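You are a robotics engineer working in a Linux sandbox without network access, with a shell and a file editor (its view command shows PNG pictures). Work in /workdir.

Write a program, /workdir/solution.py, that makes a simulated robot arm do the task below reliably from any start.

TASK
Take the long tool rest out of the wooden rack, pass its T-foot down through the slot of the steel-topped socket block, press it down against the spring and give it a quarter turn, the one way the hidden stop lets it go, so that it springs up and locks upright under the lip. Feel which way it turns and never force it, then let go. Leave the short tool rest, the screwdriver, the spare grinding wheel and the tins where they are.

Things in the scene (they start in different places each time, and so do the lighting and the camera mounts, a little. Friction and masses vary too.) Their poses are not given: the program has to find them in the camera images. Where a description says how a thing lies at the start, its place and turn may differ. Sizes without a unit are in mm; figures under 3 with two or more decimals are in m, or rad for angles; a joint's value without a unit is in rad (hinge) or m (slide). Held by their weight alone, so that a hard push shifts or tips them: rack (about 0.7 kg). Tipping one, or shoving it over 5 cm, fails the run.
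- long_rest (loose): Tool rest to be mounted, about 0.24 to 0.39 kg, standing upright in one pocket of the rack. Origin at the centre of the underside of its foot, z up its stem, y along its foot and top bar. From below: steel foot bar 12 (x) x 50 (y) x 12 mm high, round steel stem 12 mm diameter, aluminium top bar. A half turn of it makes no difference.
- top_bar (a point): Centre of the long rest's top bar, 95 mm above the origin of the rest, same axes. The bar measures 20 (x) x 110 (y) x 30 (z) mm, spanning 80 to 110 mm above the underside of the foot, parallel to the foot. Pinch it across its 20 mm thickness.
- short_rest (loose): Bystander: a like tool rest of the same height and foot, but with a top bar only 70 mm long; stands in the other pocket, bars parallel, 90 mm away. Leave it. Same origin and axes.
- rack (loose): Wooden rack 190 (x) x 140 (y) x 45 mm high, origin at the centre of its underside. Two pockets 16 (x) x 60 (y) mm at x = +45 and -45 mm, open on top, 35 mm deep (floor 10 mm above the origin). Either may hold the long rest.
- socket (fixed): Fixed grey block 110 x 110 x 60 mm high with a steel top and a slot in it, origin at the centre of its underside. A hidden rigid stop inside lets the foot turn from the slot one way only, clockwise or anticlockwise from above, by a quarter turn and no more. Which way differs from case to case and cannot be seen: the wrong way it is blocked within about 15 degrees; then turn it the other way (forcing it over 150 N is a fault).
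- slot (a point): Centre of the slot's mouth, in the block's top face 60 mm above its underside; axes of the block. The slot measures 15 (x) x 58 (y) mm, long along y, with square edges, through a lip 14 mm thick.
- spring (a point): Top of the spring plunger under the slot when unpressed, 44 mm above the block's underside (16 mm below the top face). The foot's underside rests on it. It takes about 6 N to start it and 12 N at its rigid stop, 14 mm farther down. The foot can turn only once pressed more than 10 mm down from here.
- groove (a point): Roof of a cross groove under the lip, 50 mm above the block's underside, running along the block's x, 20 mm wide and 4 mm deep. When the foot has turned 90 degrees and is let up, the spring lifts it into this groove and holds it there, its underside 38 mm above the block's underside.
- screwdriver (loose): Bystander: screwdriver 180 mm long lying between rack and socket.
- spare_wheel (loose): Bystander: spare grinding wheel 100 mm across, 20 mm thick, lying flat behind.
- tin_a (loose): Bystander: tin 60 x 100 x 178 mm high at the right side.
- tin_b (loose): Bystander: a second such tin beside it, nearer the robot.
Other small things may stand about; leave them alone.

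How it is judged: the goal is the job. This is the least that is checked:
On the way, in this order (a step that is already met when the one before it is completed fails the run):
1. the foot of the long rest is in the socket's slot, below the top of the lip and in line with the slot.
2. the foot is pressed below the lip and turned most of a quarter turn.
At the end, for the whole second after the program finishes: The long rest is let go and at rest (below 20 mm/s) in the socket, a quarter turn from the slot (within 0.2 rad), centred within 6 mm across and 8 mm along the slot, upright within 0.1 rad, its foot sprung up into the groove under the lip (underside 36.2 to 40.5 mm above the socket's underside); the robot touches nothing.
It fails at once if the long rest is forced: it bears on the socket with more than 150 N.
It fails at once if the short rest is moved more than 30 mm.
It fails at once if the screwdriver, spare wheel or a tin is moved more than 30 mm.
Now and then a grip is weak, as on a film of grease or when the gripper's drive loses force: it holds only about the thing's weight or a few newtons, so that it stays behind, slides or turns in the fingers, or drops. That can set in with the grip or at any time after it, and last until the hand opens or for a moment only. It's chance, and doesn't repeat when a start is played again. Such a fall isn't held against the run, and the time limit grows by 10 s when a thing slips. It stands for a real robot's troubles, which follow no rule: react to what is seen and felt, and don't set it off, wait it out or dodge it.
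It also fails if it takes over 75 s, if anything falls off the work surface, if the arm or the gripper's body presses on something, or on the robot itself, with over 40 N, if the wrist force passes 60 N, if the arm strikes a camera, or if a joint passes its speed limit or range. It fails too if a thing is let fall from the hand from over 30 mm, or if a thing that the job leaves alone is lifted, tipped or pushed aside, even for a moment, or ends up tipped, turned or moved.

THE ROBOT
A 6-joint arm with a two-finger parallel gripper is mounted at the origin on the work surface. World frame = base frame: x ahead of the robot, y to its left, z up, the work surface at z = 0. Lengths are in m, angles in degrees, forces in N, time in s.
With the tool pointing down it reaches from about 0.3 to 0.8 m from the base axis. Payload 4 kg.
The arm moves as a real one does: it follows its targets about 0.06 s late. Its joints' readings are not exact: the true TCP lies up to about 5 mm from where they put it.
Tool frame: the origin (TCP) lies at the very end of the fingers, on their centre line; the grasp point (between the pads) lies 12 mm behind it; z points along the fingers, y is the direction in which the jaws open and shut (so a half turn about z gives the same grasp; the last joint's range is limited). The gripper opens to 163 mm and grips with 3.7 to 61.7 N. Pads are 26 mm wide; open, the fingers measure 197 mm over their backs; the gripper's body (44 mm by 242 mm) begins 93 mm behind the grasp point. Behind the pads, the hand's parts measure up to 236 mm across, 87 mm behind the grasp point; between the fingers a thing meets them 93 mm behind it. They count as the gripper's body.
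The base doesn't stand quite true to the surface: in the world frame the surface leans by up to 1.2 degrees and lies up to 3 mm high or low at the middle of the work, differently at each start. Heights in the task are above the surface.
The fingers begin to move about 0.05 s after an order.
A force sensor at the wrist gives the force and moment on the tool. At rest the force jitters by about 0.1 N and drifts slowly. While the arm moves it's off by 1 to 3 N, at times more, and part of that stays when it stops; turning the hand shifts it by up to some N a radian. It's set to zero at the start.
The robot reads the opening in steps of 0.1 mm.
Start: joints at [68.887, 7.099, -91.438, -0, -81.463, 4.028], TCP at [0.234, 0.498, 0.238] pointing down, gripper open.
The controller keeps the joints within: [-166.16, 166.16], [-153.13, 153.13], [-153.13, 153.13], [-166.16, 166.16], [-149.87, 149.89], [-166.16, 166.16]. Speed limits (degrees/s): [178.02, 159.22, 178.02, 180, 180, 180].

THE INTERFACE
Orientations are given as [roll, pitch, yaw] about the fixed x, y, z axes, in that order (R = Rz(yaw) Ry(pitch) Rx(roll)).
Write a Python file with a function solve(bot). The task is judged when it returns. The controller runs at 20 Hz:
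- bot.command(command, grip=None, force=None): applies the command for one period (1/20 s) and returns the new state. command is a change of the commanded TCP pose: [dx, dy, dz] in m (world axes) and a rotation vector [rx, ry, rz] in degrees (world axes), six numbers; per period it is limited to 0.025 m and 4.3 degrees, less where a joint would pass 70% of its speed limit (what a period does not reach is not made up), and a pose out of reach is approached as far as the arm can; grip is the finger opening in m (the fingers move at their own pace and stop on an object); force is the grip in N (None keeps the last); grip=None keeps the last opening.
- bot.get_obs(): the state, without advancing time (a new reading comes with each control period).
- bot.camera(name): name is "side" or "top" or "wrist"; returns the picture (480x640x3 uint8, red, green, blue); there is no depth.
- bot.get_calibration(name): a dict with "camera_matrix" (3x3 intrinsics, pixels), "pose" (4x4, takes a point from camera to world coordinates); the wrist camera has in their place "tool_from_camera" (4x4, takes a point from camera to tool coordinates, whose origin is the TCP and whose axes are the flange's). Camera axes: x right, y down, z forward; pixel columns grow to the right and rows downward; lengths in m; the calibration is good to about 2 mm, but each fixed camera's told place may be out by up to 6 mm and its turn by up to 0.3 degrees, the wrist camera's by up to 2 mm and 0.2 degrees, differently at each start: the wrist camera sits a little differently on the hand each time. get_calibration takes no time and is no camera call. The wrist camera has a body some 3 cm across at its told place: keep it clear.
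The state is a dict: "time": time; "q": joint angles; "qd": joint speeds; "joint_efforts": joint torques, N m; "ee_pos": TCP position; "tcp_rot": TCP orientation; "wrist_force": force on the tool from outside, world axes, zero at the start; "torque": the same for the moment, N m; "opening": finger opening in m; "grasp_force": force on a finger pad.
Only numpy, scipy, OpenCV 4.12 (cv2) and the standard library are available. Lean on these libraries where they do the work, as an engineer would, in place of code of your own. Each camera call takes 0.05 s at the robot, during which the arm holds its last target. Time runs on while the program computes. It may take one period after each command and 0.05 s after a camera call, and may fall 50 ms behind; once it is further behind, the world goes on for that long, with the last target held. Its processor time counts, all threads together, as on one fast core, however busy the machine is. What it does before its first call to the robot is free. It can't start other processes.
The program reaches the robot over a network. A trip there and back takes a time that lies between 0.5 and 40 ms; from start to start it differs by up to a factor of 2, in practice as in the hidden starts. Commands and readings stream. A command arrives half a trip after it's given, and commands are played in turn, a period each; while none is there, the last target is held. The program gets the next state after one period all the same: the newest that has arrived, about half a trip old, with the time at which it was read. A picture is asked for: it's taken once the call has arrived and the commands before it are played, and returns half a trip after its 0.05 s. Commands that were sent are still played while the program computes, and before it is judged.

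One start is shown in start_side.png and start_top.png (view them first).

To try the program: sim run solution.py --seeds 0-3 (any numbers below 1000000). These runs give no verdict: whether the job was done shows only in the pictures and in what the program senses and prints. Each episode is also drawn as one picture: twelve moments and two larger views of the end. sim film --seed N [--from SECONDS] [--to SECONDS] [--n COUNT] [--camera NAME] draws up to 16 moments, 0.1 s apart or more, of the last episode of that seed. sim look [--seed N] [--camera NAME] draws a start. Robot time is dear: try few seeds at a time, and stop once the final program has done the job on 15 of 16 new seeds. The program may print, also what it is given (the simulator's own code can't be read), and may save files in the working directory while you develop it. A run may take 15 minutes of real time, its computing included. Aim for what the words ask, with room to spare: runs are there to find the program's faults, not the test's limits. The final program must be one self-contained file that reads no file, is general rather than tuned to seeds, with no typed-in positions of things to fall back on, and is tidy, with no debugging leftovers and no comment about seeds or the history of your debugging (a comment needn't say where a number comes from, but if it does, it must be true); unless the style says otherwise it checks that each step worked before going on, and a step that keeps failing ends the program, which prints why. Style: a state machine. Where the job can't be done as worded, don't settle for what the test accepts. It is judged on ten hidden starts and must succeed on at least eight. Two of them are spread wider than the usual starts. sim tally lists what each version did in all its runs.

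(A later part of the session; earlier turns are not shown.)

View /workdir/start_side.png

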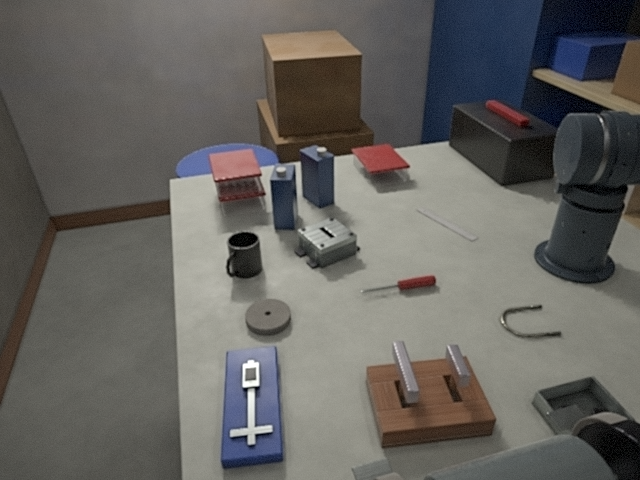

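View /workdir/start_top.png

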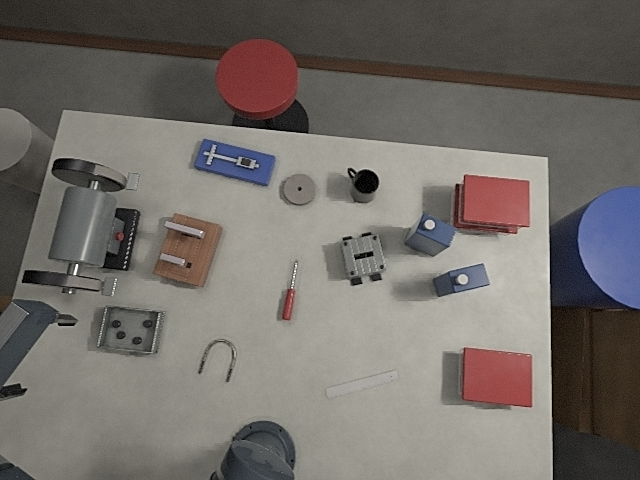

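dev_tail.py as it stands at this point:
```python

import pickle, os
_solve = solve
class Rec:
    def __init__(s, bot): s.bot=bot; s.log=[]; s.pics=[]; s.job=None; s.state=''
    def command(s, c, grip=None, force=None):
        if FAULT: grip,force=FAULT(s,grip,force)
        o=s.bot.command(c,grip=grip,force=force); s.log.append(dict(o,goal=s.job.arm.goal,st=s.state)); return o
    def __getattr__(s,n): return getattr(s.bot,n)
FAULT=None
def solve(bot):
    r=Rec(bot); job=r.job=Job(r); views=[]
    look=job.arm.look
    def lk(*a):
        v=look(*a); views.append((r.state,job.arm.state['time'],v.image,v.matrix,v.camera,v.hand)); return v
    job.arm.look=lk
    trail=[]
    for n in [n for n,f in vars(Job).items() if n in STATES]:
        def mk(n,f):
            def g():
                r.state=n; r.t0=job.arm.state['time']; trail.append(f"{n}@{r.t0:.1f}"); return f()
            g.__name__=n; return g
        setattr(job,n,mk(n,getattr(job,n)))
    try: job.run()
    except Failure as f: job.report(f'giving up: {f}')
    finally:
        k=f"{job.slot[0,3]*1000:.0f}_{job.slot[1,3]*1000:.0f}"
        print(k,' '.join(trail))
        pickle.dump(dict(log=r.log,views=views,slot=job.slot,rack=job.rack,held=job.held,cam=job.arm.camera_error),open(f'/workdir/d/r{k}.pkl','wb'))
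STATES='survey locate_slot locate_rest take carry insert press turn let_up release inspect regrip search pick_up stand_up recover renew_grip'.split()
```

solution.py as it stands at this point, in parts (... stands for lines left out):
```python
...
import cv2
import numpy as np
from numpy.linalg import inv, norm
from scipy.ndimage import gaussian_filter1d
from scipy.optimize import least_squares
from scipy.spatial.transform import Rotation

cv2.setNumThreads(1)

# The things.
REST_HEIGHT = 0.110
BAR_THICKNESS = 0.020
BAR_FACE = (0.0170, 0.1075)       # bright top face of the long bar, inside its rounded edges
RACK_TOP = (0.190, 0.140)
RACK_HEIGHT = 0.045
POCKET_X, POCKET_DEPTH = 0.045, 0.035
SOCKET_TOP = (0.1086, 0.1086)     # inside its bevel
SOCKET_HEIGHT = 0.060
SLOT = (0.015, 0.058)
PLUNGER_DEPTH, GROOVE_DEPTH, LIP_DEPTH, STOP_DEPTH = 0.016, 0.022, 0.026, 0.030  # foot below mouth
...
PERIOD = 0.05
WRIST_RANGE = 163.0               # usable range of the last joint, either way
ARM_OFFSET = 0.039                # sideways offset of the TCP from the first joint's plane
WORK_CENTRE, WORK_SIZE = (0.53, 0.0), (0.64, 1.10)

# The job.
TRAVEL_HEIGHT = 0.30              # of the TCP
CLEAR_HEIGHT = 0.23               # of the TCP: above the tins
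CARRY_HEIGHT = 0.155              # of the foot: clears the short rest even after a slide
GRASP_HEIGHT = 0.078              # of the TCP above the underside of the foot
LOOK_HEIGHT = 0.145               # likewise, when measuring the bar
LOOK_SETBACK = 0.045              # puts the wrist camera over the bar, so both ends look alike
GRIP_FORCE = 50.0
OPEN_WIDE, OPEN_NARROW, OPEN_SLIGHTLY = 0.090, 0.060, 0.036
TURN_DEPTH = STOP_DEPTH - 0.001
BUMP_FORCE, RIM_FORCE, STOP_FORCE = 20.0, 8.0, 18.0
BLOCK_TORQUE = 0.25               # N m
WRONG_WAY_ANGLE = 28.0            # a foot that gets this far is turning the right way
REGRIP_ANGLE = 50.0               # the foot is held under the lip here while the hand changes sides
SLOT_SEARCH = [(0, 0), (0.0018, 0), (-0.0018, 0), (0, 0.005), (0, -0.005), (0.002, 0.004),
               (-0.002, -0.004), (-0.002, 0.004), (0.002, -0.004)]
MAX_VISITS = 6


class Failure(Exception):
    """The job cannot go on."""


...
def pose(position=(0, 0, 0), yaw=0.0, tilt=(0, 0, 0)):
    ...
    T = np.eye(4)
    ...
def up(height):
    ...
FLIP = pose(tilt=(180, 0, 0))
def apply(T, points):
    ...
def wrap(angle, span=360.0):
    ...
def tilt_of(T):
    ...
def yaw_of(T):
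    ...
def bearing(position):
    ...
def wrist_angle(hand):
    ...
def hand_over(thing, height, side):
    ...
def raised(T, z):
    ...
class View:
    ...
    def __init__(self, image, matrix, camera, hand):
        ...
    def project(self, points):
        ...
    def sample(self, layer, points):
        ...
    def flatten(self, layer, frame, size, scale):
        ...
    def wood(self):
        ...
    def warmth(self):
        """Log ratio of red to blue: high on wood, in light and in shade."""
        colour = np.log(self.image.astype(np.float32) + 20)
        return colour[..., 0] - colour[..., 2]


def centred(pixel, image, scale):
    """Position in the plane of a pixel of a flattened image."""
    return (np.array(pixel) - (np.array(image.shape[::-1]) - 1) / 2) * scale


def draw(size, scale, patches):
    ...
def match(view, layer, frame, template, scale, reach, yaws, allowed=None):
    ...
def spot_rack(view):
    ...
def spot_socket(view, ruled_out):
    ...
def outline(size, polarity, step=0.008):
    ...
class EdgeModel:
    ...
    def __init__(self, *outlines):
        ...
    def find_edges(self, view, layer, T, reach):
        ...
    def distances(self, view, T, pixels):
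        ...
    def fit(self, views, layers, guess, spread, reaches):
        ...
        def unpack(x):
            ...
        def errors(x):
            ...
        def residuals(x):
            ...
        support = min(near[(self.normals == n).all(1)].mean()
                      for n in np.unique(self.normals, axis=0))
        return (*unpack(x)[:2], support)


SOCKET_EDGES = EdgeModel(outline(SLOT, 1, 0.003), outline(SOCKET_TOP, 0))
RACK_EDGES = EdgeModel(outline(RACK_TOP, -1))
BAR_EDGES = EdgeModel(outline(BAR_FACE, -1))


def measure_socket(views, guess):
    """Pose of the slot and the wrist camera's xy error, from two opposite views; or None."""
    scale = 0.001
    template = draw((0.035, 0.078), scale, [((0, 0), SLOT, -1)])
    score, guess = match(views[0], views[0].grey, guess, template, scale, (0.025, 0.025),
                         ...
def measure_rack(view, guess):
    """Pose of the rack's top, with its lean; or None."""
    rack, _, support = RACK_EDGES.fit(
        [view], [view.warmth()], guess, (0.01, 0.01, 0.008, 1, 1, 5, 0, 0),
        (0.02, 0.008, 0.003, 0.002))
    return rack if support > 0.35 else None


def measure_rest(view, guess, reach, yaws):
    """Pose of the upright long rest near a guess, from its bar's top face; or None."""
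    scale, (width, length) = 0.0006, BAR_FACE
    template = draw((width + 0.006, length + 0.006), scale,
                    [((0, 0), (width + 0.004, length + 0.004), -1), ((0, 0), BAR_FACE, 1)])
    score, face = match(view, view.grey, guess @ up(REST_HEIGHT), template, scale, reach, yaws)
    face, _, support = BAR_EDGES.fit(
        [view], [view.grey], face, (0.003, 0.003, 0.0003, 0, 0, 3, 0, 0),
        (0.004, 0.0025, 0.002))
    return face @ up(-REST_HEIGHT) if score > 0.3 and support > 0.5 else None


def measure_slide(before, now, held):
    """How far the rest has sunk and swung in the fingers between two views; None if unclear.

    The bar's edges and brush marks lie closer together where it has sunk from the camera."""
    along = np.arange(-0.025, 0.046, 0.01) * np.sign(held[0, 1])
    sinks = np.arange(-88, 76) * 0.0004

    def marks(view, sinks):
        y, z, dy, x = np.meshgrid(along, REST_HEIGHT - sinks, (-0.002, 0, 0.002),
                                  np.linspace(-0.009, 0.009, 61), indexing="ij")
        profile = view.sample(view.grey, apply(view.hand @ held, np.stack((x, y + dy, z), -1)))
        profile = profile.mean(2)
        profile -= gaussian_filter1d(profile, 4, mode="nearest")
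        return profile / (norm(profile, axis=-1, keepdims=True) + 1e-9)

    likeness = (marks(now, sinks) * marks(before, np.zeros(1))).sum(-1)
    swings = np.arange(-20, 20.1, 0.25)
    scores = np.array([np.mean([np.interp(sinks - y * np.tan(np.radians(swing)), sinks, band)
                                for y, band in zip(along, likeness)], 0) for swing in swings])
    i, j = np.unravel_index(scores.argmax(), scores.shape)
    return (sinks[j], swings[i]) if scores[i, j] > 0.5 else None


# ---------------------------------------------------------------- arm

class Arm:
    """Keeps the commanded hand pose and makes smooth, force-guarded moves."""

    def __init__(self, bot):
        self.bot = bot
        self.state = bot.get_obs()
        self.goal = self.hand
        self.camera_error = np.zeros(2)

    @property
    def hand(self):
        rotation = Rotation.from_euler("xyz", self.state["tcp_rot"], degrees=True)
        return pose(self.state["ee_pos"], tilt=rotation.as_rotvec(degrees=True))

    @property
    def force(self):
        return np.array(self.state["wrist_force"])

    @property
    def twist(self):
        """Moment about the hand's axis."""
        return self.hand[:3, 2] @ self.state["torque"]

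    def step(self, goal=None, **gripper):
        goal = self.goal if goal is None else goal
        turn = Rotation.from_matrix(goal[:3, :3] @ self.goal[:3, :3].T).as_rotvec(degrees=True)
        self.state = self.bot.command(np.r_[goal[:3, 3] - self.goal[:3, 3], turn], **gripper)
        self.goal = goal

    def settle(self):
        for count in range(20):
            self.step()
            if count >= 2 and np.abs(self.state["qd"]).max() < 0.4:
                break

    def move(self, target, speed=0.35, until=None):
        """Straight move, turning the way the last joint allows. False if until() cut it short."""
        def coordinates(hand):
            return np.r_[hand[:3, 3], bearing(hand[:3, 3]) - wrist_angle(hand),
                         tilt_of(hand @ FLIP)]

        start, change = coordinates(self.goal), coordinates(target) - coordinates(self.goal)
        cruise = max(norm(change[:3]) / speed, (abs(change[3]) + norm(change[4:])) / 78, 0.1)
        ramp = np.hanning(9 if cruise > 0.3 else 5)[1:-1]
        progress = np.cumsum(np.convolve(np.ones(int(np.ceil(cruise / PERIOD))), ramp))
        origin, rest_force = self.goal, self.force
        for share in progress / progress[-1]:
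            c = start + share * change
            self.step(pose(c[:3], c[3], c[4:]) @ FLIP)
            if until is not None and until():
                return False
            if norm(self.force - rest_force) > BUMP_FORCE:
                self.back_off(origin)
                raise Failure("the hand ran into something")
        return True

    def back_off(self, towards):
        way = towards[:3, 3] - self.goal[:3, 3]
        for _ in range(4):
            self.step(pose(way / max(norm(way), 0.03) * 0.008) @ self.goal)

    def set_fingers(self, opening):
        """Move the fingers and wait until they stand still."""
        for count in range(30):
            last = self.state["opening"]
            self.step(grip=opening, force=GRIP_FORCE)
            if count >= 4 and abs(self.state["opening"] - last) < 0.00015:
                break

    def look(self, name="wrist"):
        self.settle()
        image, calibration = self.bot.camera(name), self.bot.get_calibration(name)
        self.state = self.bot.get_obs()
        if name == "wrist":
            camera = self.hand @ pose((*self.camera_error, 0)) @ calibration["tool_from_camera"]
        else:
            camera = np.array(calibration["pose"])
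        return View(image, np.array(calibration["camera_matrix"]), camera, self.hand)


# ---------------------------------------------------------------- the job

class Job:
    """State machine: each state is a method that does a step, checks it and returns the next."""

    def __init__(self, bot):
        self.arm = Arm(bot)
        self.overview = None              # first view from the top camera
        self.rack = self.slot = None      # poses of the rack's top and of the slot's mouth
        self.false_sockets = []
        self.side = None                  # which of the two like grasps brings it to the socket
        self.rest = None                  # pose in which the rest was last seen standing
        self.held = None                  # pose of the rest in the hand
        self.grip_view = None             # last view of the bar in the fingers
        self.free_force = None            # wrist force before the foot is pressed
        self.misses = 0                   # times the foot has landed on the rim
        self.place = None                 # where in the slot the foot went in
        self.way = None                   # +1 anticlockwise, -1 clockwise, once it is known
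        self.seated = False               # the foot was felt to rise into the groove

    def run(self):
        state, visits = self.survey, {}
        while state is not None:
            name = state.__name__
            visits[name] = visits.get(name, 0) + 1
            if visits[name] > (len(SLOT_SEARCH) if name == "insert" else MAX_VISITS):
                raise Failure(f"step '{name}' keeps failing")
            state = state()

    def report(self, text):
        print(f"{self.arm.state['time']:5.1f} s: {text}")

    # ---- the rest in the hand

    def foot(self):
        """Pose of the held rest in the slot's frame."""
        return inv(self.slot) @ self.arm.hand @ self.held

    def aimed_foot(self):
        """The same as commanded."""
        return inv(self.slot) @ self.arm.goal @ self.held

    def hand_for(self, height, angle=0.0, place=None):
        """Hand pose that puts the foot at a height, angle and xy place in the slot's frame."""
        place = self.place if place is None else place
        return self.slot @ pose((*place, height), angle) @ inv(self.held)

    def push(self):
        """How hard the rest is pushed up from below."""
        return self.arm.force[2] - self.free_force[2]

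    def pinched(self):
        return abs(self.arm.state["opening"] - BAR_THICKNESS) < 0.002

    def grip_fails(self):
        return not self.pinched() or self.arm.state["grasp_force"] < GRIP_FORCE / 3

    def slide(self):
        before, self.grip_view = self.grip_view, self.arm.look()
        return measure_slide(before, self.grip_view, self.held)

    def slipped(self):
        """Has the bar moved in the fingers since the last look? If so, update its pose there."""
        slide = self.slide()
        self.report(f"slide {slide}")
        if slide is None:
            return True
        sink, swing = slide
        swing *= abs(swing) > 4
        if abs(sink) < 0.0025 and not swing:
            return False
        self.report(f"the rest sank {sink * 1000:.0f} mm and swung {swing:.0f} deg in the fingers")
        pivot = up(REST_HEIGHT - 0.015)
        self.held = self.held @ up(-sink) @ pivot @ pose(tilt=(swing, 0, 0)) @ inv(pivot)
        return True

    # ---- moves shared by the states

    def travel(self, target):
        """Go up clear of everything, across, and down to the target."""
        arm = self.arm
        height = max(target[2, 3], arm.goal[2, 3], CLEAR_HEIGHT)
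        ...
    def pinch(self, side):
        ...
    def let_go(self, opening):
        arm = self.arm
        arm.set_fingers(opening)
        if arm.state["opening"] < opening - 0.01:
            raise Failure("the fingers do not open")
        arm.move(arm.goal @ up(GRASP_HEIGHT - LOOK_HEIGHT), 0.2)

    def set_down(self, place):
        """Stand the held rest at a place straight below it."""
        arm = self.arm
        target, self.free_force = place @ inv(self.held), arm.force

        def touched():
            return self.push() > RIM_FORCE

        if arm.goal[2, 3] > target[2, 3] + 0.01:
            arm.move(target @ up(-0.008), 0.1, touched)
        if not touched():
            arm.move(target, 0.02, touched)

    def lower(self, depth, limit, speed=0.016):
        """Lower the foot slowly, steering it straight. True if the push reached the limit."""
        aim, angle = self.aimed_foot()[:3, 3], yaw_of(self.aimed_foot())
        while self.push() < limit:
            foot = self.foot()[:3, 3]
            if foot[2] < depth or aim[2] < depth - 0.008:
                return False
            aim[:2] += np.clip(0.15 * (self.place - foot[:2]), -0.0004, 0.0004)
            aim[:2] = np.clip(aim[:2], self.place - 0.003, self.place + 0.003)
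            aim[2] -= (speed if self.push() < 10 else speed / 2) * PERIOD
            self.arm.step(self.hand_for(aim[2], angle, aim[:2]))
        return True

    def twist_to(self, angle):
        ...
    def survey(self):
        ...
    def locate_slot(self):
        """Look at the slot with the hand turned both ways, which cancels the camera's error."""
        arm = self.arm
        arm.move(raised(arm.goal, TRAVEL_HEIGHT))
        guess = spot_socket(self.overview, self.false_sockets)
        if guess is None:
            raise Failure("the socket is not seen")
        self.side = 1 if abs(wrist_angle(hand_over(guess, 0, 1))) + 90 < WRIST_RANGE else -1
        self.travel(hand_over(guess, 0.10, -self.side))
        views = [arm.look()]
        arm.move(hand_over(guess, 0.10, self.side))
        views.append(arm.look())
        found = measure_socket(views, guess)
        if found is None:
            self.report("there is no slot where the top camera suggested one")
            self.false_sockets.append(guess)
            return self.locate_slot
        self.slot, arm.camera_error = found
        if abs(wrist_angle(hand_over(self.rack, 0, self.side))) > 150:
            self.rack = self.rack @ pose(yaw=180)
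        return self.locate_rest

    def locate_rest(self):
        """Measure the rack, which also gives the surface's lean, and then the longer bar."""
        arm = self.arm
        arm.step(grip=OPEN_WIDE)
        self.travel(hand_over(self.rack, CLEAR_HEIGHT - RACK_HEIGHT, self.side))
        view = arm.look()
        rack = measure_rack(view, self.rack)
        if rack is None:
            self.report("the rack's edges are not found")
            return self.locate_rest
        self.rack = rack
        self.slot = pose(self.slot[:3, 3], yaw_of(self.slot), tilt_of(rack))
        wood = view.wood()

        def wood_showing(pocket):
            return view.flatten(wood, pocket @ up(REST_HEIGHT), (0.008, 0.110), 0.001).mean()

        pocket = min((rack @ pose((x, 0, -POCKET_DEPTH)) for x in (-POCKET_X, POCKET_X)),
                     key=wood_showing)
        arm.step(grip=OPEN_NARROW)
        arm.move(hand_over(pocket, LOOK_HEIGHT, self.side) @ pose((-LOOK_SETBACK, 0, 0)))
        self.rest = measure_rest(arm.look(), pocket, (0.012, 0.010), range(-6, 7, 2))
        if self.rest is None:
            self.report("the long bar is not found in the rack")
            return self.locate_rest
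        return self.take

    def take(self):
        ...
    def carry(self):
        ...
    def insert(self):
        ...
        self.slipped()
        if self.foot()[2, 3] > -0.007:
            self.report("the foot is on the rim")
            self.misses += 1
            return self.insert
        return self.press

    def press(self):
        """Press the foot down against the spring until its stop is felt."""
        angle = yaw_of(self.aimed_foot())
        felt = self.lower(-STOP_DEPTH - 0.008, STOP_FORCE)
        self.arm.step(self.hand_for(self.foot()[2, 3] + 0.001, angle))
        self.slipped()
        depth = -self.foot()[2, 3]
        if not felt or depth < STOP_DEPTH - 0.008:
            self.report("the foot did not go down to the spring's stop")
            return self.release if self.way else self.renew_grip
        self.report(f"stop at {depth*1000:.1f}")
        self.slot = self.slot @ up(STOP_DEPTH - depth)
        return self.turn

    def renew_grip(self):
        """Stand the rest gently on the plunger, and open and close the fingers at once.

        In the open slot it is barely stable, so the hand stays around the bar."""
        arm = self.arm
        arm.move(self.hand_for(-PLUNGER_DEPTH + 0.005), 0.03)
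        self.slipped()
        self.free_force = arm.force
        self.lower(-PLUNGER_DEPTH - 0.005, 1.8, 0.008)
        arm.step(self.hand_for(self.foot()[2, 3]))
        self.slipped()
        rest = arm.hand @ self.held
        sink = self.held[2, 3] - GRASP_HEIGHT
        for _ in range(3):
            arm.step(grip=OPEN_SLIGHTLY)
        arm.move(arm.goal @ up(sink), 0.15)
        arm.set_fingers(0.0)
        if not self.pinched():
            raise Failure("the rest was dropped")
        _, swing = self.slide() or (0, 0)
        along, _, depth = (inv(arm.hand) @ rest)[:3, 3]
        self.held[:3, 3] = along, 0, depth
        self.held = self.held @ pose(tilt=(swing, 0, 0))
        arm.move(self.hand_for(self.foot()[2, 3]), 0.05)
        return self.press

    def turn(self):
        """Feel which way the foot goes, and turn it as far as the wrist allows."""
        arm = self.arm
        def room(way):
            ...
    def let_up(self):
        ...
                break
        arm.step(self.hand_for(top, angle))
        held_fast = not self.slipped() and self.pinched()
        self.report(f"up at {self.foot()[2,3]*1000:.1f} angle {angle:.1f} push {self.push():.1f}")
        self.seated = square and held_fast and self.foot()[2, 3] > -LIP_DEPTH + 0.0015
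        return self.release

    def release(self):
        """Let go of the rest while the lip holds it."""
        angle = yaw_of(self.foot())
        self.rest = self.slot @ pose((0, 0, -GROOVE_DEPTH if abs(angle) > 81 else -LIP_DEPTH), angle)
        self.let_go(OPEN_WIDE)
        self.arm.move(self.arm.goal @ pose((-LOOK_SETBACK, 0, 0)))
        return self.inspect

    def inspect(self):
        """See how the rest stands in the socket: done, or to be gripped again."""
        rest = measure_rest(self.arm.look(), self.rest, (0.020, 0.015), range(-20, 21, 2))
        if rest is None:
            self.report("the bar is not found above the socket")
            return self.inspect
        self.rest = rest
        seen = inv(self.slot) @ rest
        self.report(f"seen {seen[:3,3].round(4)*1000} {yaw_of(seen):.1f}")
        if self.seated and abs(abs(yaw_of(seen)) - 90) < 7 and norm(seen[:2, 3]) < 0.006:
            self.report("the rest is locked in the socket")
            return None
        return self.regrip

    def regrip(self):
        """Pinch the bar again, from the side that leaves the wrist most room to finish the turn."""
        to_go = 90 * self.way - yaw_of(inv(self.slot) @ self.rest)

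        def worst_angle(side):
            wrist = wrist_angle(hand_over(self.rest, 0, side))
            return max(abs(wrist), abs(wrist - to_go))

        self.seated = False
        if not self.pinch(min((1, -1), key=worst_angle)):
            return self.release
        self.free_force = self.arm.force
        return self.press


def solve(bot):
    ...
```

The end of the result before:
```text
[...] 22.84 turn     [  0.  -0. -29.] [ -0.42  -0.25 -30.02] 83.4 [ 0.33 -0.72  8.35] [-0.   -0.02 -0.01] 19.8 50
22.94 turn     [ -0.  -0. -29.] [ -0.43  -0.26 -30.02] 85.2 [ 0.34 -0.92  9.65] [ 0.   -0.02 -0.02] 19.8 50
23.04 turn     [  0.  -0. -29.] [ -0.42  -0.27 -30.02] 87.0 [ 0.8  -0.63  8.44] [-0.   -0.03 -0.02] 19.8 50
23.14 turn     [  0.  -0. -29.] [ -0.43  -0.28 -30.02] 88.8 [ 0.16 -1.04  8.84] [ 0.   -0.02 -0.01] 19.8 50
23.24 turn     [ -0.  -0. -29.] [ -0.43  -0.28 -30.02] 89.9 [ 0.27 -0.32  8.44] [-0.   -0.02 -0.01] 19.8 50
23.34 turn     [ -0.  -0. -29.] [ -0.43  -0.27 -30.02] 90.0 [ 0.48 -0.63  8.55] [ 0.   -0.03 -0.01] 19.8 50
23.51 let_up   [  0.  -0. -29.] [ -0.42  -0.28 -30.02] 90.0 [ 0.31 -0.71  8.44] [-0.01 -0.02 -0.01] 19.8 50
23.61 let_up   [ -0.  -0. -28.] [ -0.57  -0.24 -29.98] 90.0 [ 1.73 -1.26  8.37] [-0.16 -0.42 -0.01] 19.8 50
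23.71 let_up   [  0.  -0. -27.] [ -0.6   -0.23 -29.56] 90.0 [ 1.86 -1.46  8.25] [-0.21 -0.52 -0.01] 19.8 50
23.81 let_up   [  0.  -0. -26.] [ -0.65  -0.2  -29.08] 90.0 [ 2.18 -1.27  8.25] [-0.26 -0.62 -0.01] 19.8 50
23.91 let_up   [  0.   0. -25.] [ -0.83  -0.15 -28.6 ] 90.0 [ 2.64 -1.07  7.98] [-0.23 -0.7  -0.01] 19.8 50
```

```bash
cd /workdir; cat > ed.py <<'E'
s=open('solution.py').read()
def rep(a,b):
    global s
    assert s.count(a)==1,(s.count(a),a)
    s=s.replace(a,b)
def between(a,b,new):
    global s
    i=s.index(a);j=s.index(b,i);s=s[:i]+new+s[j:]
def save(): open('solution.py','w').write(s)
E
python3 - <<'E'
from ed import *
between("BAR_FACE =","RACK_TOP","BAR_OUTLINE = (0.0195, 0.1085)    # of the long bar seen from above; its edges are rounded\nBAR_FACE = (0.0150, 0.1040)       # the flat of its top\n")
rep("BAR_EDGES = EdgeModel(outline(BAR_FACE, -1))\n","")
rep("GRASP_HEIGHT = 0.078 ","GRASP_HEIGHT = 0.080 ")
rep("LOOK_HEIGHT = 0.145 ","LOOK_HEIGHT = 0.160 ")
rep("BUMP_FORCE, RIM_FORCE, STOP_FORCE = 20.0, 8.0, 18.0","TOUCH_FORCE, RIM_FORCE, STOP_FORCE, BUMP_FORCE = 4.0, 8.0, 18.0, 20.0")
rep("SLOT_SEARCH = [(0, 0), (0.0018, 0), (-0.0018, 0), (0, 0.005), (0, -0.005), (0.002, 0.004),\n               (-0.002, -0.004), (-0.002, 0.004), (0.002, -0.004)]\nMAX_VISITS = 6",
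"SLOT_SEARCH = [(0, 0), (0, 0), (0.002, 0), (-0.002, 0), (0, 0.005), (0, -0.005)]\nMAX_VISITS = 6")
rep('''        return colour[..., 0] - colour[..., 2]
''','''        return colour[..., 0] - colour[..., 2]

    def edginess(self):
        """Edge strength of either sign, which on bright metal depends little on the light."""
        colour = cv2.GaussianBlur(np.log(self.image.astype(np.float32) + 20), (0, 0), 0.6)
        slope = np.hypot(cv2.Sobel(colour, -1, 1, 0), cv2.Sobel(colour, -1, 0, 1)).max(2)
        return slope / (slope + 0.4)
''')
between('def measure_rest','# ---------------------------------------------------------------- arm','''def measure_rest(view, guess):
    """Pose of the upright long rest near a guess, from the rim of its bar; or None."""
    layer, face = view.edginess(), guess @ up(REST_HEIGHT)
    for scale, reach, yaws in ((0.0007, 0.020, np.arange(-21, 22, 1.5)),
                               (0.0003, 0.002, np.arange(-1.5, 1.6, 0.5))):
        template = draw(np.add(BAR_OUTLINE, 0.006), scale,
                        [((0, 0), BAR_OUTLINE, 1), ((0, 0), (BAR_FACE[0], BAR_OUTLINE[1]), 2),
                         ((0, 0), BAR_FACE, 0)])
        score, face = match(view, layer, face, template, scale, (reach, reach), yaws)
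    print("bar score", round(score, 2))
    return face @ up(-REST_HEIGHT) if score > 0.4 else None


def measure_sink(before, now, held):
    """How far the rest has sunk in the fingers between two views; None if that is unclear.

    The bar's edges and brush marks lie closer together when it has sunk away from the camera."""
    along = np.arange(0.016, 0.049, 0.008) * np.sign(held[0, 1])
    sinks = np.arange(-70, 61) * 0.0005

    def marks(view, sinks):
        y, z, dy, x = np.meshgrid(along, REST_HEIGHT - sinks, (-0.003, 0, 0.003),
                                  np.linspace(-0.011, 0.011, 111), indexing="ij")
        profile = view.sample(view.grey, apply(view.hand @ held, np.stack((x, y + dy, z), -1)))
        profile = np.sqrt(abs(gaussian_filter1d(profile.mean(2), 1.5, order=1)) + 0.002)
        profile -= gaussian_filter1d(profile, 10)
        return profile / (norm(profile, axis=-1, keepdims=True) + 1e-9)

    likeness = (marks(now, sinks) * marks(before, np.zeros(1))).sum(-1).mean(0)
    print(f"sink {sinks[likeness.argmax()]*1000:.1f} {likeness.max():.2f}", end="; ")
    return sinks[likeness.argmax()] if likeness.max() > 0.3 else None


''')
between("        ramp = np.hanning","    def set_fingers",'''        ramp = np.hanning(int(np.clip(8 + 25 * norm(change[:3]) / cruise, 8, 16)))[1:-1]
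        progress = np.cumsum(np.convolve(np.ones(int(np.ceil(cruise / PERIOD))), ramp))
        allowed = norm(self.force) + BUMP_FORCE
        for share in progress / progress[-1]:
            c = start + share * change
            self.step(pose(c[:3], c[3], c[4:]) @ FLIP)
            if until is not None and until():
                return False
            if norm(self.force) > allowed:
                self.step(pose(0.003 * self.force / norm(self.force)) @ self.hand)
                raise Failure("the hand ran into something")
        return True

''')
between("    def slide(self):","    # ---- moves shared",'''    def slipped(self):
        """Has the bar moved in the fingers since the last look? If so, update its pose there."""
        before, self.grip_view = self.grip_view, self.arm.look()
        sink = measure_sink(before, self.grip_view, self.held) if self.pinched() else None
        if sink is None:
            self.report("the bar is not where it was in the fingers")
        elif abs(sink) > 0.002:
            self.report(f"the bar slid {abs(sink) * 1000:.0f} mm {'down' if sink > 0 else 'up'}")
            self.held = self.held @ up(-sink)
        else:
            return False
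        return True

''')
between("    def set_down(","    def lower(","")
rep('''        arm.move(arm.goal @ up(GRASP_HEIGHT - LOOK_HEIGHT), 0.2)
''','''        arm.move(arm.goal @ up(GRASP_HEIGHT - LOOK_HEIGHT), 0.2)

    def see_rest(self, side):
        """Measure the rest from above the place where it should stand. False if it is not there."""
        self.arm.move(hand_over(self.rest, LOOK_HEIGHT, side) @ pose((-LOOK_SETBACK, 0, 0)))
        for _ in range(2):
            rest = measure_rest(self.arm.look(), self.rest)
            if rest is not None:
                self.rest = rest
                return True
        return False
''')
rep('''            if visits[name] > (len(SLOT_SEARCH) if name == "insert" else MAX_VISITS):''','''            if visits[name] > MAX_VISITS:''')
rep("        return self.locate_rest\n\n    def locate_rest(self):\n        \"\"\"Measure the rack, which also gives the surface's lean, and then the longer bar.\"\"\"\n        arm = self.arm\n        arm.step(grip=OPEN_WIDE)\n",
"        return self.locate_rack\n\n    def locate_rack(self):\n        \"\"\"Measure the rack, which also gives the surface's lean, and choose the longer bar.\"\"\"\n        arm = self.arm\n")
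rep("""not found")
            return self.locate_rest
        self.rack = rack""","""not found")
            return self.locate_rack
        self.rack = rack""")
between("        pocket = min(","    def press(",'''        self.rest = min((rack @ pose((x, 0, -POCKET_DEPTH)) for x in (-POCKET_X, POCKET_X)),
                        key=wood_showing)
        outwards = np.sign((inv(rack) @ self.rest)[0, 3])
        self.ledge = rack @ pose((outwards * RACK_LEDGE_X, 0, 0))
        arm.step(grip=OPEN_NARROW)
        return self.locate_rest

    def locate_rest(self):
        """Measure the long rest where it stands."""
        return self.take if self.see_rest(self.side) else self.lost

    def take(self):
        """Pinch the bar and lift the rest, checking that it comes along."""
        arm = self.arm
        if not self.pinch(self.side):
            self.report("the fingers missed the bar")
            self.let_go(OPEN_NARROW)
            return self.locate_rest
        whole = arm.move(arm.goal @ up(-0.020), 0.08, self.grip_fails)
        if self.slipped() or not whole:
            return self.put_down
        if norm(self.foot()[:2, 3]) < 2 * SOCKET_LEDGE_X:
            return self.insert
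        whole = arm.move(arm.goal @ up(self.rest[2, 3] + 0.020 - CARRY_HEIGHT), 0.2, self.grip_fails)
        if self.slipped() or not whole:
            if (inv(self.rack) @ arm.hand @ self.held)[2, 3] > 0.008:
                self.rest = self.ledge
            return self.put_down
        return self.carry

    def put_down(self):
        """Stand the rest at the chosen place and let go, so that it can be gripped afresh."""
        arm = self.arm
        if not self.pinched():
            return self.lost
        self.report("putting the rest down for a new grip")
        target = self.rest @ inv(self.held)
        height = (inv(self.rest) @ arm.hand @ self.held)[2, 3]
        arm.move(target @ up(-height), 0.1)
        if height > 0.025:
            arm.move(target @ up(-0.020), 0.15)
        self.free_force = arm.force
        arm.move(target @ up(0.005), 0.02, lambda: self.push() > TOUCH_FORCE)
        arm.step(raised(arm.goal, arm.hand[2, 3]))
        self.let_go(OPEN_NARROW)
        return self.locate_rest

    def carry(self):
        """Bring the rest over the slot."""
        self.arm.move(self.hand_for(CARRY_HEIGHT - SOCKET_HEIGHT, place=(0, 0)), 0.3)
        self.rest = self.slot @ pose((SOCKET_LEDGE_X, 0, 0))
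        return self.put_down if self.slipped() else self.insert

    def insert(self):
        """Lower the foot into the slot. If it lands on the rim, grip afresh; then try beside."""
        arm = self.arm
        self.place = np.array(SLOT_SEARCH[self.misses], float)
        arm.move(self.hand_for(HOVER), 0.15)
        if self.slipped() and self.foot()[2, 3] > 0.004 or not self.pinched():
            return self.put_down
        self.free_force = arm.force
        self.lower(-PLUNGER_DEPTH + 0.004, RIM_FORCE)
        self.slipped()
        if not self.pinched():
            return self.lost
        if self.foot()[2, 3] < -0.007:
            return self.press
        self.report("the foot is on the rim")
        self.misses += 1
        arm.move(self.hand_for(HOVER), 0.04)
        return self.put_down if self.misses == 1 else self.insert

''')
between("    def renew_grip","    def turn(",'''    def renew_grip(self):
        """Stand the rest gently on the plunger, and open and close the fingers at once.

        In the open slot it is barely stable, so the hand stays around the bar."""
        arm = self.arm
        if not self.pinched():
            return self.lost
        self.report("renewing the grip")
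        arm.move(self.hand_for(-PLUNGER_DEPTH + 0.007), 0.03)
        self.slipped()
        self.free_force = arm.force
        self.lower(-PLUNGER_DEPTH - 0.005, 1.8, 0.008)
        arm.step(self.hand_for(self.foot()[2, 3]))
        standing = self.slot @ pose((*self.place, -PLUNGER_DEPTH))
        sink = (inv(arm.hand) @ standing)[2, 3] - GRASP_HEIGHT
        for _ in range(2):
            arm.step(grip=OPEN_SLIGHTLY)
        arm.move(arm.goal @ up(sink), 0.1)
        arm.set_fingers(0.0)
        self.grip_view = arm.look()
        self.held[2, 3] = (inv(arm.hand) @ standing)[2, 3]
        return self.press if self.pinched() else self.lost

''')
between("    def release(self):","    def regrip",'''    def release(self):
        """Let go of the rest while the lip holds it."""
        angle = yaw_of(self.foot())
        self.rest = self.slot @ pose((0, 0, -GROOVE_DEPTH if abs(angle) > 81 else -LIP_DEPTH), angle)
        self.let_go(OPEN_WIDE)
        return self.inspect

    def inspect(self):
        """See how the rest stands in the socket: done, or to be gripped again."""
        if not self.see_rest(np.sign(self.held[0, 1])):
            return self.lost
        seen = inv(self.slot) @ self.rest
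        self.report(f"seen {seen[:3,3].round(4)*1000} {yaw_of(seen):.1f}")
        if self.seated and abs(abs(yaw_of(seen)) - 90) < 7 and norm(seen[:2, 3]) < 0.006:
            self.report("the rest is locked in the socket")
            return None
        return self.regrip

    def lost(self):
        raise Failure("the rest was dropped")

''')
rep("TURN_DEPTH =","HOVER = 0.018                     # of the foot above the slot, before it is lowered slowly\nRACK_LEDGE_X, SOCKET_LEDGE_X = 0.072, 0.026   # flat places to stand the rest on for a new grip\nTURN_DEPTH =")
rep("        self.false_sockets = []\n","        self.false_sockets = []\n        self.ledge = None                 # flat place on the rack, away from the short rest\n")
rep('''f"{self.arm.state['time']:5.1f} s: {text}")''','''f"{self.arm.state['time']:5.1f} s: {text}")''')
save()
E
sed -i "s/ renew_grip'/ renew_grip locate_rack put_down lost'/" dev_tail.py; cat solution.py dev_tail.py > dev.py; sim run dev.py --seeds 2,5,6,7 | grep -v drawn
```

```text
seed 2: ran (33.96 s, 0.93 s of it while the program computed)
  peaks (forces smoothed over 0.04 s; joint_speed as a share of its limit): {'wrist_N': 20.55, 'joint_speed': 0.42}
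  printed:
    bar score 0.6
    sink 0.0 0.89; sink 0.0 0.92; sink -0.5 0.64; sink 0.0 0.90; sink 0.5 0.89; sink 0.5 0.85;  25.0 s: stop at 32.0
     26.6 s: the foot turns clockwise
    sink 0.5 0.94;  29.7 s: up at -23.1 angle -90.0 push 8.9
    bar score 0.48
     32.5 s: seen [ -1.    2.1 -22. ] -89.6
     32.5 s: the rest is locked in the socket
    476_109 survey@0.0 locate_slot@0.3 locate_rack@8.2 locate_rest@11.3 take@12.5 carry@17.7 insert@19.6 press@23.2 turn@25.0 let_up@28.5 release@29.7 inspect@31.3
seed 5: ran (34.6 s, 0.78 s of it while the program computed)
  peaks (forces smoothed over 0.04 s; joint_speed as a share of its limit): {'wrist_N': 20.57, 'joint_speed': 0.42}
  printed:
    bar score 0.6
    sink 0.0 0.96; sink 0.5 0.88; sink -0.5 0.74; sink 0.5 0.91; sink 0.0 0.94; sink 0.0 0.93;  25.6 s: stop at 32.4
     27.2 s: the foot turns anticlockwise
    sink 0.0 0.89;  30.4 s: up at -23.3 angle 90.1 push 8.9
    bar score 0.53
     33.1 s: seen [ -1.4   0.6 -22. ] 90.7
     33.1 s: the rest is locked in the socket
    432_-161 survey@0.0 locate_slot@0.3 locate_rack@8.0 locate_rest@11.5 take@12.7 carry@17.8 insert@20.3 press@23.8 turn@25.6 let_up@29.1 release@30.4 inspect@32.0
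seed 6: ran (33.65 s, 0.68 s of it while the program computed)
  peaks (forces smoothed over 0.04 s; joint_speed as a share of its limit): {'wrist_N': 18.24, 'joint_speed': 0.42}
  printed:
    bar score 0.59
    sink 0.5 0.90; sink 0.0 0.83; sink -0.5 0.78; sink 0.0 0.86; sink 0.0 0.90; sink 0.0 0.87;  24.7 s: stop at 31.9
     26.3 s: the foot turns clockwise
    sink 0.0 0.95;  29.4 s: up at -23.3 angle -90.0 push 8.8
    bar score 0.54
     32.2 s: seen [ -1.1  -0.3 -22. ] -90.0
     32.2 s: the rest is locked in the socket
    435_132 survey@0.0 locate_slot@0.3 locate_rack@7.9 locate_rest@11.1 take@12.2 carry@17.3 insert@19.5 press@22.9 turn@24.7 let_up@28.2 release@29.4 inspect@31.0
seed 7: ran (32.63 s, 0.58 s of it while the program computed)
  peaks (forces smoothed over 0.04 s; joint_speed as a share of its limit): {'wrist_N': 19.76, 'joint_speed': 0.42}
  printed:
    bar score 0.54
    sink 0.0 0.95; sink 0.0 0.90; sink 1.0 0.78; sink 0.0 0.92; sink 0.0 0.94; sink 0.0 0.96;  23.7 s: stop at 32.5
     25.2 s: the foot turns anticlockwise
    sink 0.5 0.96;  28.4 s: up at -23.3 angle 90.0 push 9.1
    bar score 0.53
     31.1 s: seen [ -0.7  -0.7 -22. ] 91.0
     31.1 s: the rest is locked in the socket
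    486_-55 survey@0.0 locate_slot@0.3 locate_rack@7.8 locate_rest@10.4 take@11.6 carry@16.8 insert@18.4 press@21.8 turn@23.7 let_up@27.1 release@28.4 inspect@30.0
4 run
```

```bash
cd /workdir; ls -t pics | head -4; cat > mk.py <<'E'
import sys
# dev only: fault = state, delay, kind, periods
f=sys.argv[1] if len(sys.argv)>1 else None
t=open('solution.py').read()+open('dev_tail.py').read()
if f: t+=f'''
_st,_delay,_kind,_n={f}
def FAULT(r,grip,force):
    if grip is not None: r.want=grip
    now=r.job.arm.state['time'];ph=r.__dict__.get('ph',0)
    if ph==0 and r.state==_st and now-r.t0>=_delay:
        ph=r.ph=1;r.k=0;print(f'[inject {{_kind}} at {{now:.1f}}]')
    if ph==1:
        r.k+=1
        if r.want>0.01 or r.k>_n:
            r.ph=2;return r.want,GRIP_FORCE
        return (0.0,3.7) if _kind=='weak' else (_kind,3.7)
    return grip,force
'''
open('dev.py','w').write(t)
E
python3 mk.py "('press',0,'weak',999)"; sim run dev.py --seeds 8,9 | grep -v drawn
```

```bash
cd /workdir; cp $(ls -t pics/film_*_6.png | head -1) m.png
```

View /workdir/m.png

```text
film_28_7.png
film_28_6.png
film_28_5.png
film_28_2.png
seed 8: ran (38.17 s, 0.39 s of it while the program computed)
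  peaks (forces smoothed over 0.04 s; joint_speed as a share of its limit): {'wrist_N': 19.78, 'joint_speed': 0.42}
  printed:
    bar score 0.62
    sink 0.0 0.94; sink 0.0 0.90; sink -0.5 0.66; sink 0.0 0.96; sink 0.5 0.96; [inject weak at 22.2]
    sink -13.0 0.83;  24.4 s: the bar slid 13 mm up
     24.4 s: the foot did not go down to the spring's stop
     24.4 s: renewing the grip
    sink 1.5 0.83; sink 0.0 0.97;  29.2 s: stop at 30.1
     30.8 s: the foot turns anticlockwise
    sink 0.0 0.96;  34.0 s: up at -23.3 angle 90.0 push 9.2
    bar score 0.62
     36.8 s: seen [ -1.   -0.6 -22. ] 89.5
     36.8 s: the rest is locked in the socket
    533_242 survey@0.0 locate_slot@0.3 locate_rack@7.2 locate_rest@10.3 take@11.5 carry@16.6 insert@18.8 press@22.2 renew_grip@24.4 press@27.7 turn@29.2 let_up@32.7 release@34.0 inspect@35.6
seed 9: ran (41.68 s, 0.73 s of it while the program computed)
  peaks (forces smoothed over 0.04 s; joint_speed as a share of its limit): {'wrist_N': 20.88, 'joint_speed': 0.42}
  printed:
    bar score 0.65
    sink 0.0 0.96; sink -0.5 0.94; sink -0.5 0.84; sink 0.5 0.95; sink 0.0 0.95; [inject weak at 23.9]
    sink -10.0 0.86;  26.2 s: the bar slid 10 mm up
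     26.2 s: the foot did not go down to the spring's stop
     26.2 s: renewing the grip
    sink 1.0 0.84; sink 0.0 0.94;  31.4 s: stop at 30.0
     32.0 s: the foot is blocked at 9 deg
     34.2 s: the foot turns clockwise
    sink 0.0 0.97;  37.3 s: up at -23.4 angle -89.9 push 9.0
    bar score 0.64
     40.1 s: seen [ -0.7   1.4 -22. ] -89.9
     40.1 s: the rest is locked in the socket
    437_-242 survey@0.0 locate_slot@0.3 locate_rack@8.2 locate_rest@11.6 take@12.9 carry@17.9 insert@20.4 press@23.9 renew_grip@26.2 press@30.0 turn@31.4 let_up@36.1 release@37.3 inspect@38.9
2 run
```

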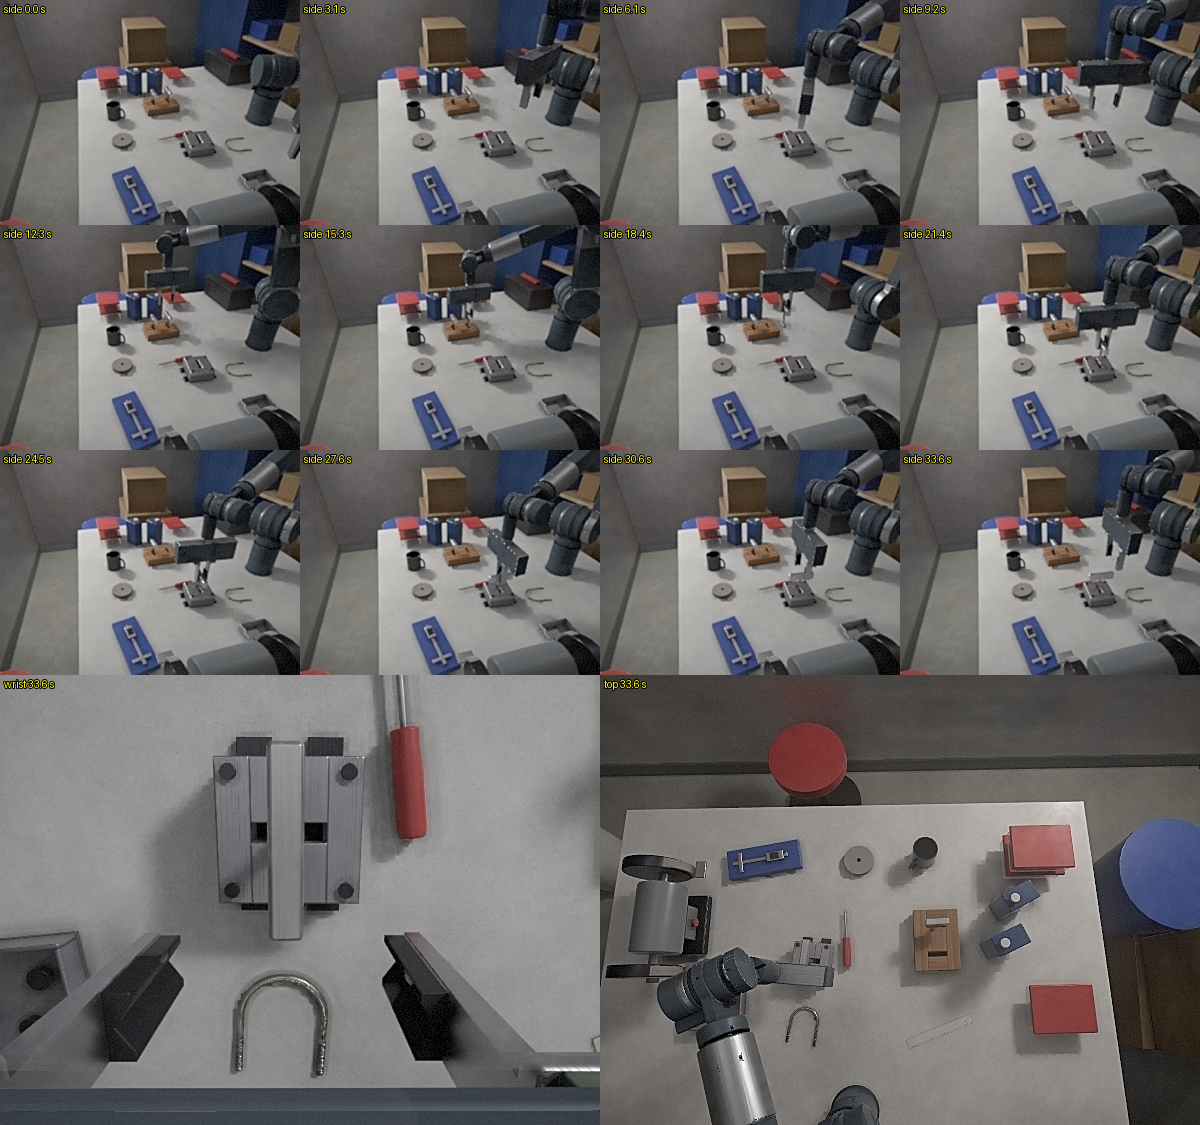

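```bash
cd /workdir; python3 mk.py "('carry',0.6,0.0200,1)"; sim run dev.py --seeds 10,11 | grep -v drawn;  python3 mk.py "('turn',0.3,'weak',999)"; sim run dev.py --seeds 12,13 | grep -v drawn
```

```text
seed 10: ran (42.56 s, 0.63 s of it while the program computed)
  peaks (forces smoothed over 0.04 s; joint_speed as a share of its limit): {'wrist_N': 17.18, 'joint_speed': 0.42}
  printed:
    bar score 0.57
    sink -0.5 0.83; sink -1.0 0.86; [inject 0.02 at 17.9]
    sink -4.5 0.56;  19.4 s: the bar slid 5 mm up
     19.4 s: putting the rest down for a new grip
    bar score 0.51
    sink 0.5 0.90; sink 0.0 0.70; sink 0.0 0.92; sink 0.0 0.88;  33.4 s: stop at 29.6
     35.0 s: the foot turns clockwise
    sink 0.0 0.96;  38.2 s: up at -23.6 angle -90.0 push 8.8
    bar score 0.5
     41.1 s: seen [ -0.3   1.1 -22. ] -89.0
     41.1 s: the rest is locked in the socket
    640_192 survey@0.0 locate_slot@0.3 locate_rack@8.0 locate_rest@11.1 take@12.2 carry@17.3 put_down@19.4 locate_rest@23.6 take@24.7 insert@28.4 press@31.6 turn@33.4 let_up@37.0 release@38.2 inspect@39.8
seed 11: ran (33.78 s, 0.57 s of it while the program computed)
  peaks (forces smoothed over 0.04 s; joint_speed as a share of its limit): {'wrist_N': 19.0, 'joint_speed': 0.42}
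  printed:
    bar score 0.6
    sink 0.0 0.74; sink -0.5 0.74; [inject 0.02 at 18.1]
    sink 1.0 0.65; sink 0.0 0.94; sink 0.5 0.94; sink 0.0 0.92;  24.7 s: stop at 30.4
     26.3 s: the foot turns clockwise
    sink 0.5 0.95;  29.5 s: up at -23.1 angle -89.9 push 9.5
    bar score 0.56
     32.3 s: seen [ -1.1   2.  -22. ] -89.9
     32.3 s: the rest is locked in the socket
    563_195 survey@0.0 locate_slot@0.3 locate_rack@8.1 locate_rest@11.2 take@12.3 carry@17.5 insert@19.6 press@23.1 turn@24.7 let_up@28.3 release@29.5 inspect@31.1
2 run
seed 12: ran (35.03 s, 0.71 s of it while the program computed)
  peaks (forces smoothed over 0.04 s; joint_speed as a share of its limit): {'wrist_N': 17.11, 'joint_speed': 0.42}
  printed:
    bar score 0.53
    sink 0.0 0.91; sink -1.0 0.89; sink 0.5 0.75; sink 0.5 0.93; sink 0.0 0.94; sink 0.0 0.93;  25.7 s: stop at 32.6
    [inject weak at 26.1]
     27.3 s: the foot turns anticlockwise
    sink 1.5 0.77;  30.8 s: up at -22.6 angle 90.0 push -2.1
    bar score 0.56
     33.6 s: seen [ -0.7   1.  -22. ] 90.0
     33.6 s: the rest is locked in the socket
    565_-205 survey@0.0 locate_slot@0.3 locate_rack@8.4 locate_rest@11.7 take@13.0 carry@18.1 insert@20.5 press@23.9 turn@25.7 let_up@29.2 release@30.8 inspect@32.4
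seed 13: ran (49.46 s, 0.62 s of it while the program computed)
  peaks (forces smoothed over 0.04 s; joint_speed as a share of its limit): {'wrist_N': 19.58, 'joint_speed': 0.42}
  printed:
    bar score 0.58
    sink 4.0 0.80;  16.8 s: the bar slid 4 mm down
     16.8 s: putting the rest down for a new grip
    bar score 0.6
    sink -0.5 0.87; sink 0.0 0.72; sink -2.0 0.57; sink 0.5 0.94; sink 0.5 0.96; sink -7.0 0.82;  35.0 s: the bar slid 7 mm up
     35.0 s: the foot did not go down to the spring's stop
     35.0 s: renewing the grip
    sink -1.0 0.87; sink 0.0 0.95;  40.3 s: stop at 29.4
    [inject weak at 40.7]
     41.9 s: the foot turns anticlockwise
    sink 0.5 0.87;  45.1 s: up at -22.7 angle 90.0 push 5.2
    bar score 0.58
     48.0 s: seen [ -0.3   1.7 -22. ] 89.5
     48.0 s: the rest is locked in the socket
    511_-176 survey@0.0 locate_slot@0.3 locate_rack@8.1 locate_rest@11.9 take@13.1 put_down@16.8 locate_rest@19.8 take@21.0 carry@26.1 insert@28.9 press@32.5 renew_grip@35.0 press@38.7 turn@40.3 let_up@43.8 release@45.1 inspect@46.8
2 run
```

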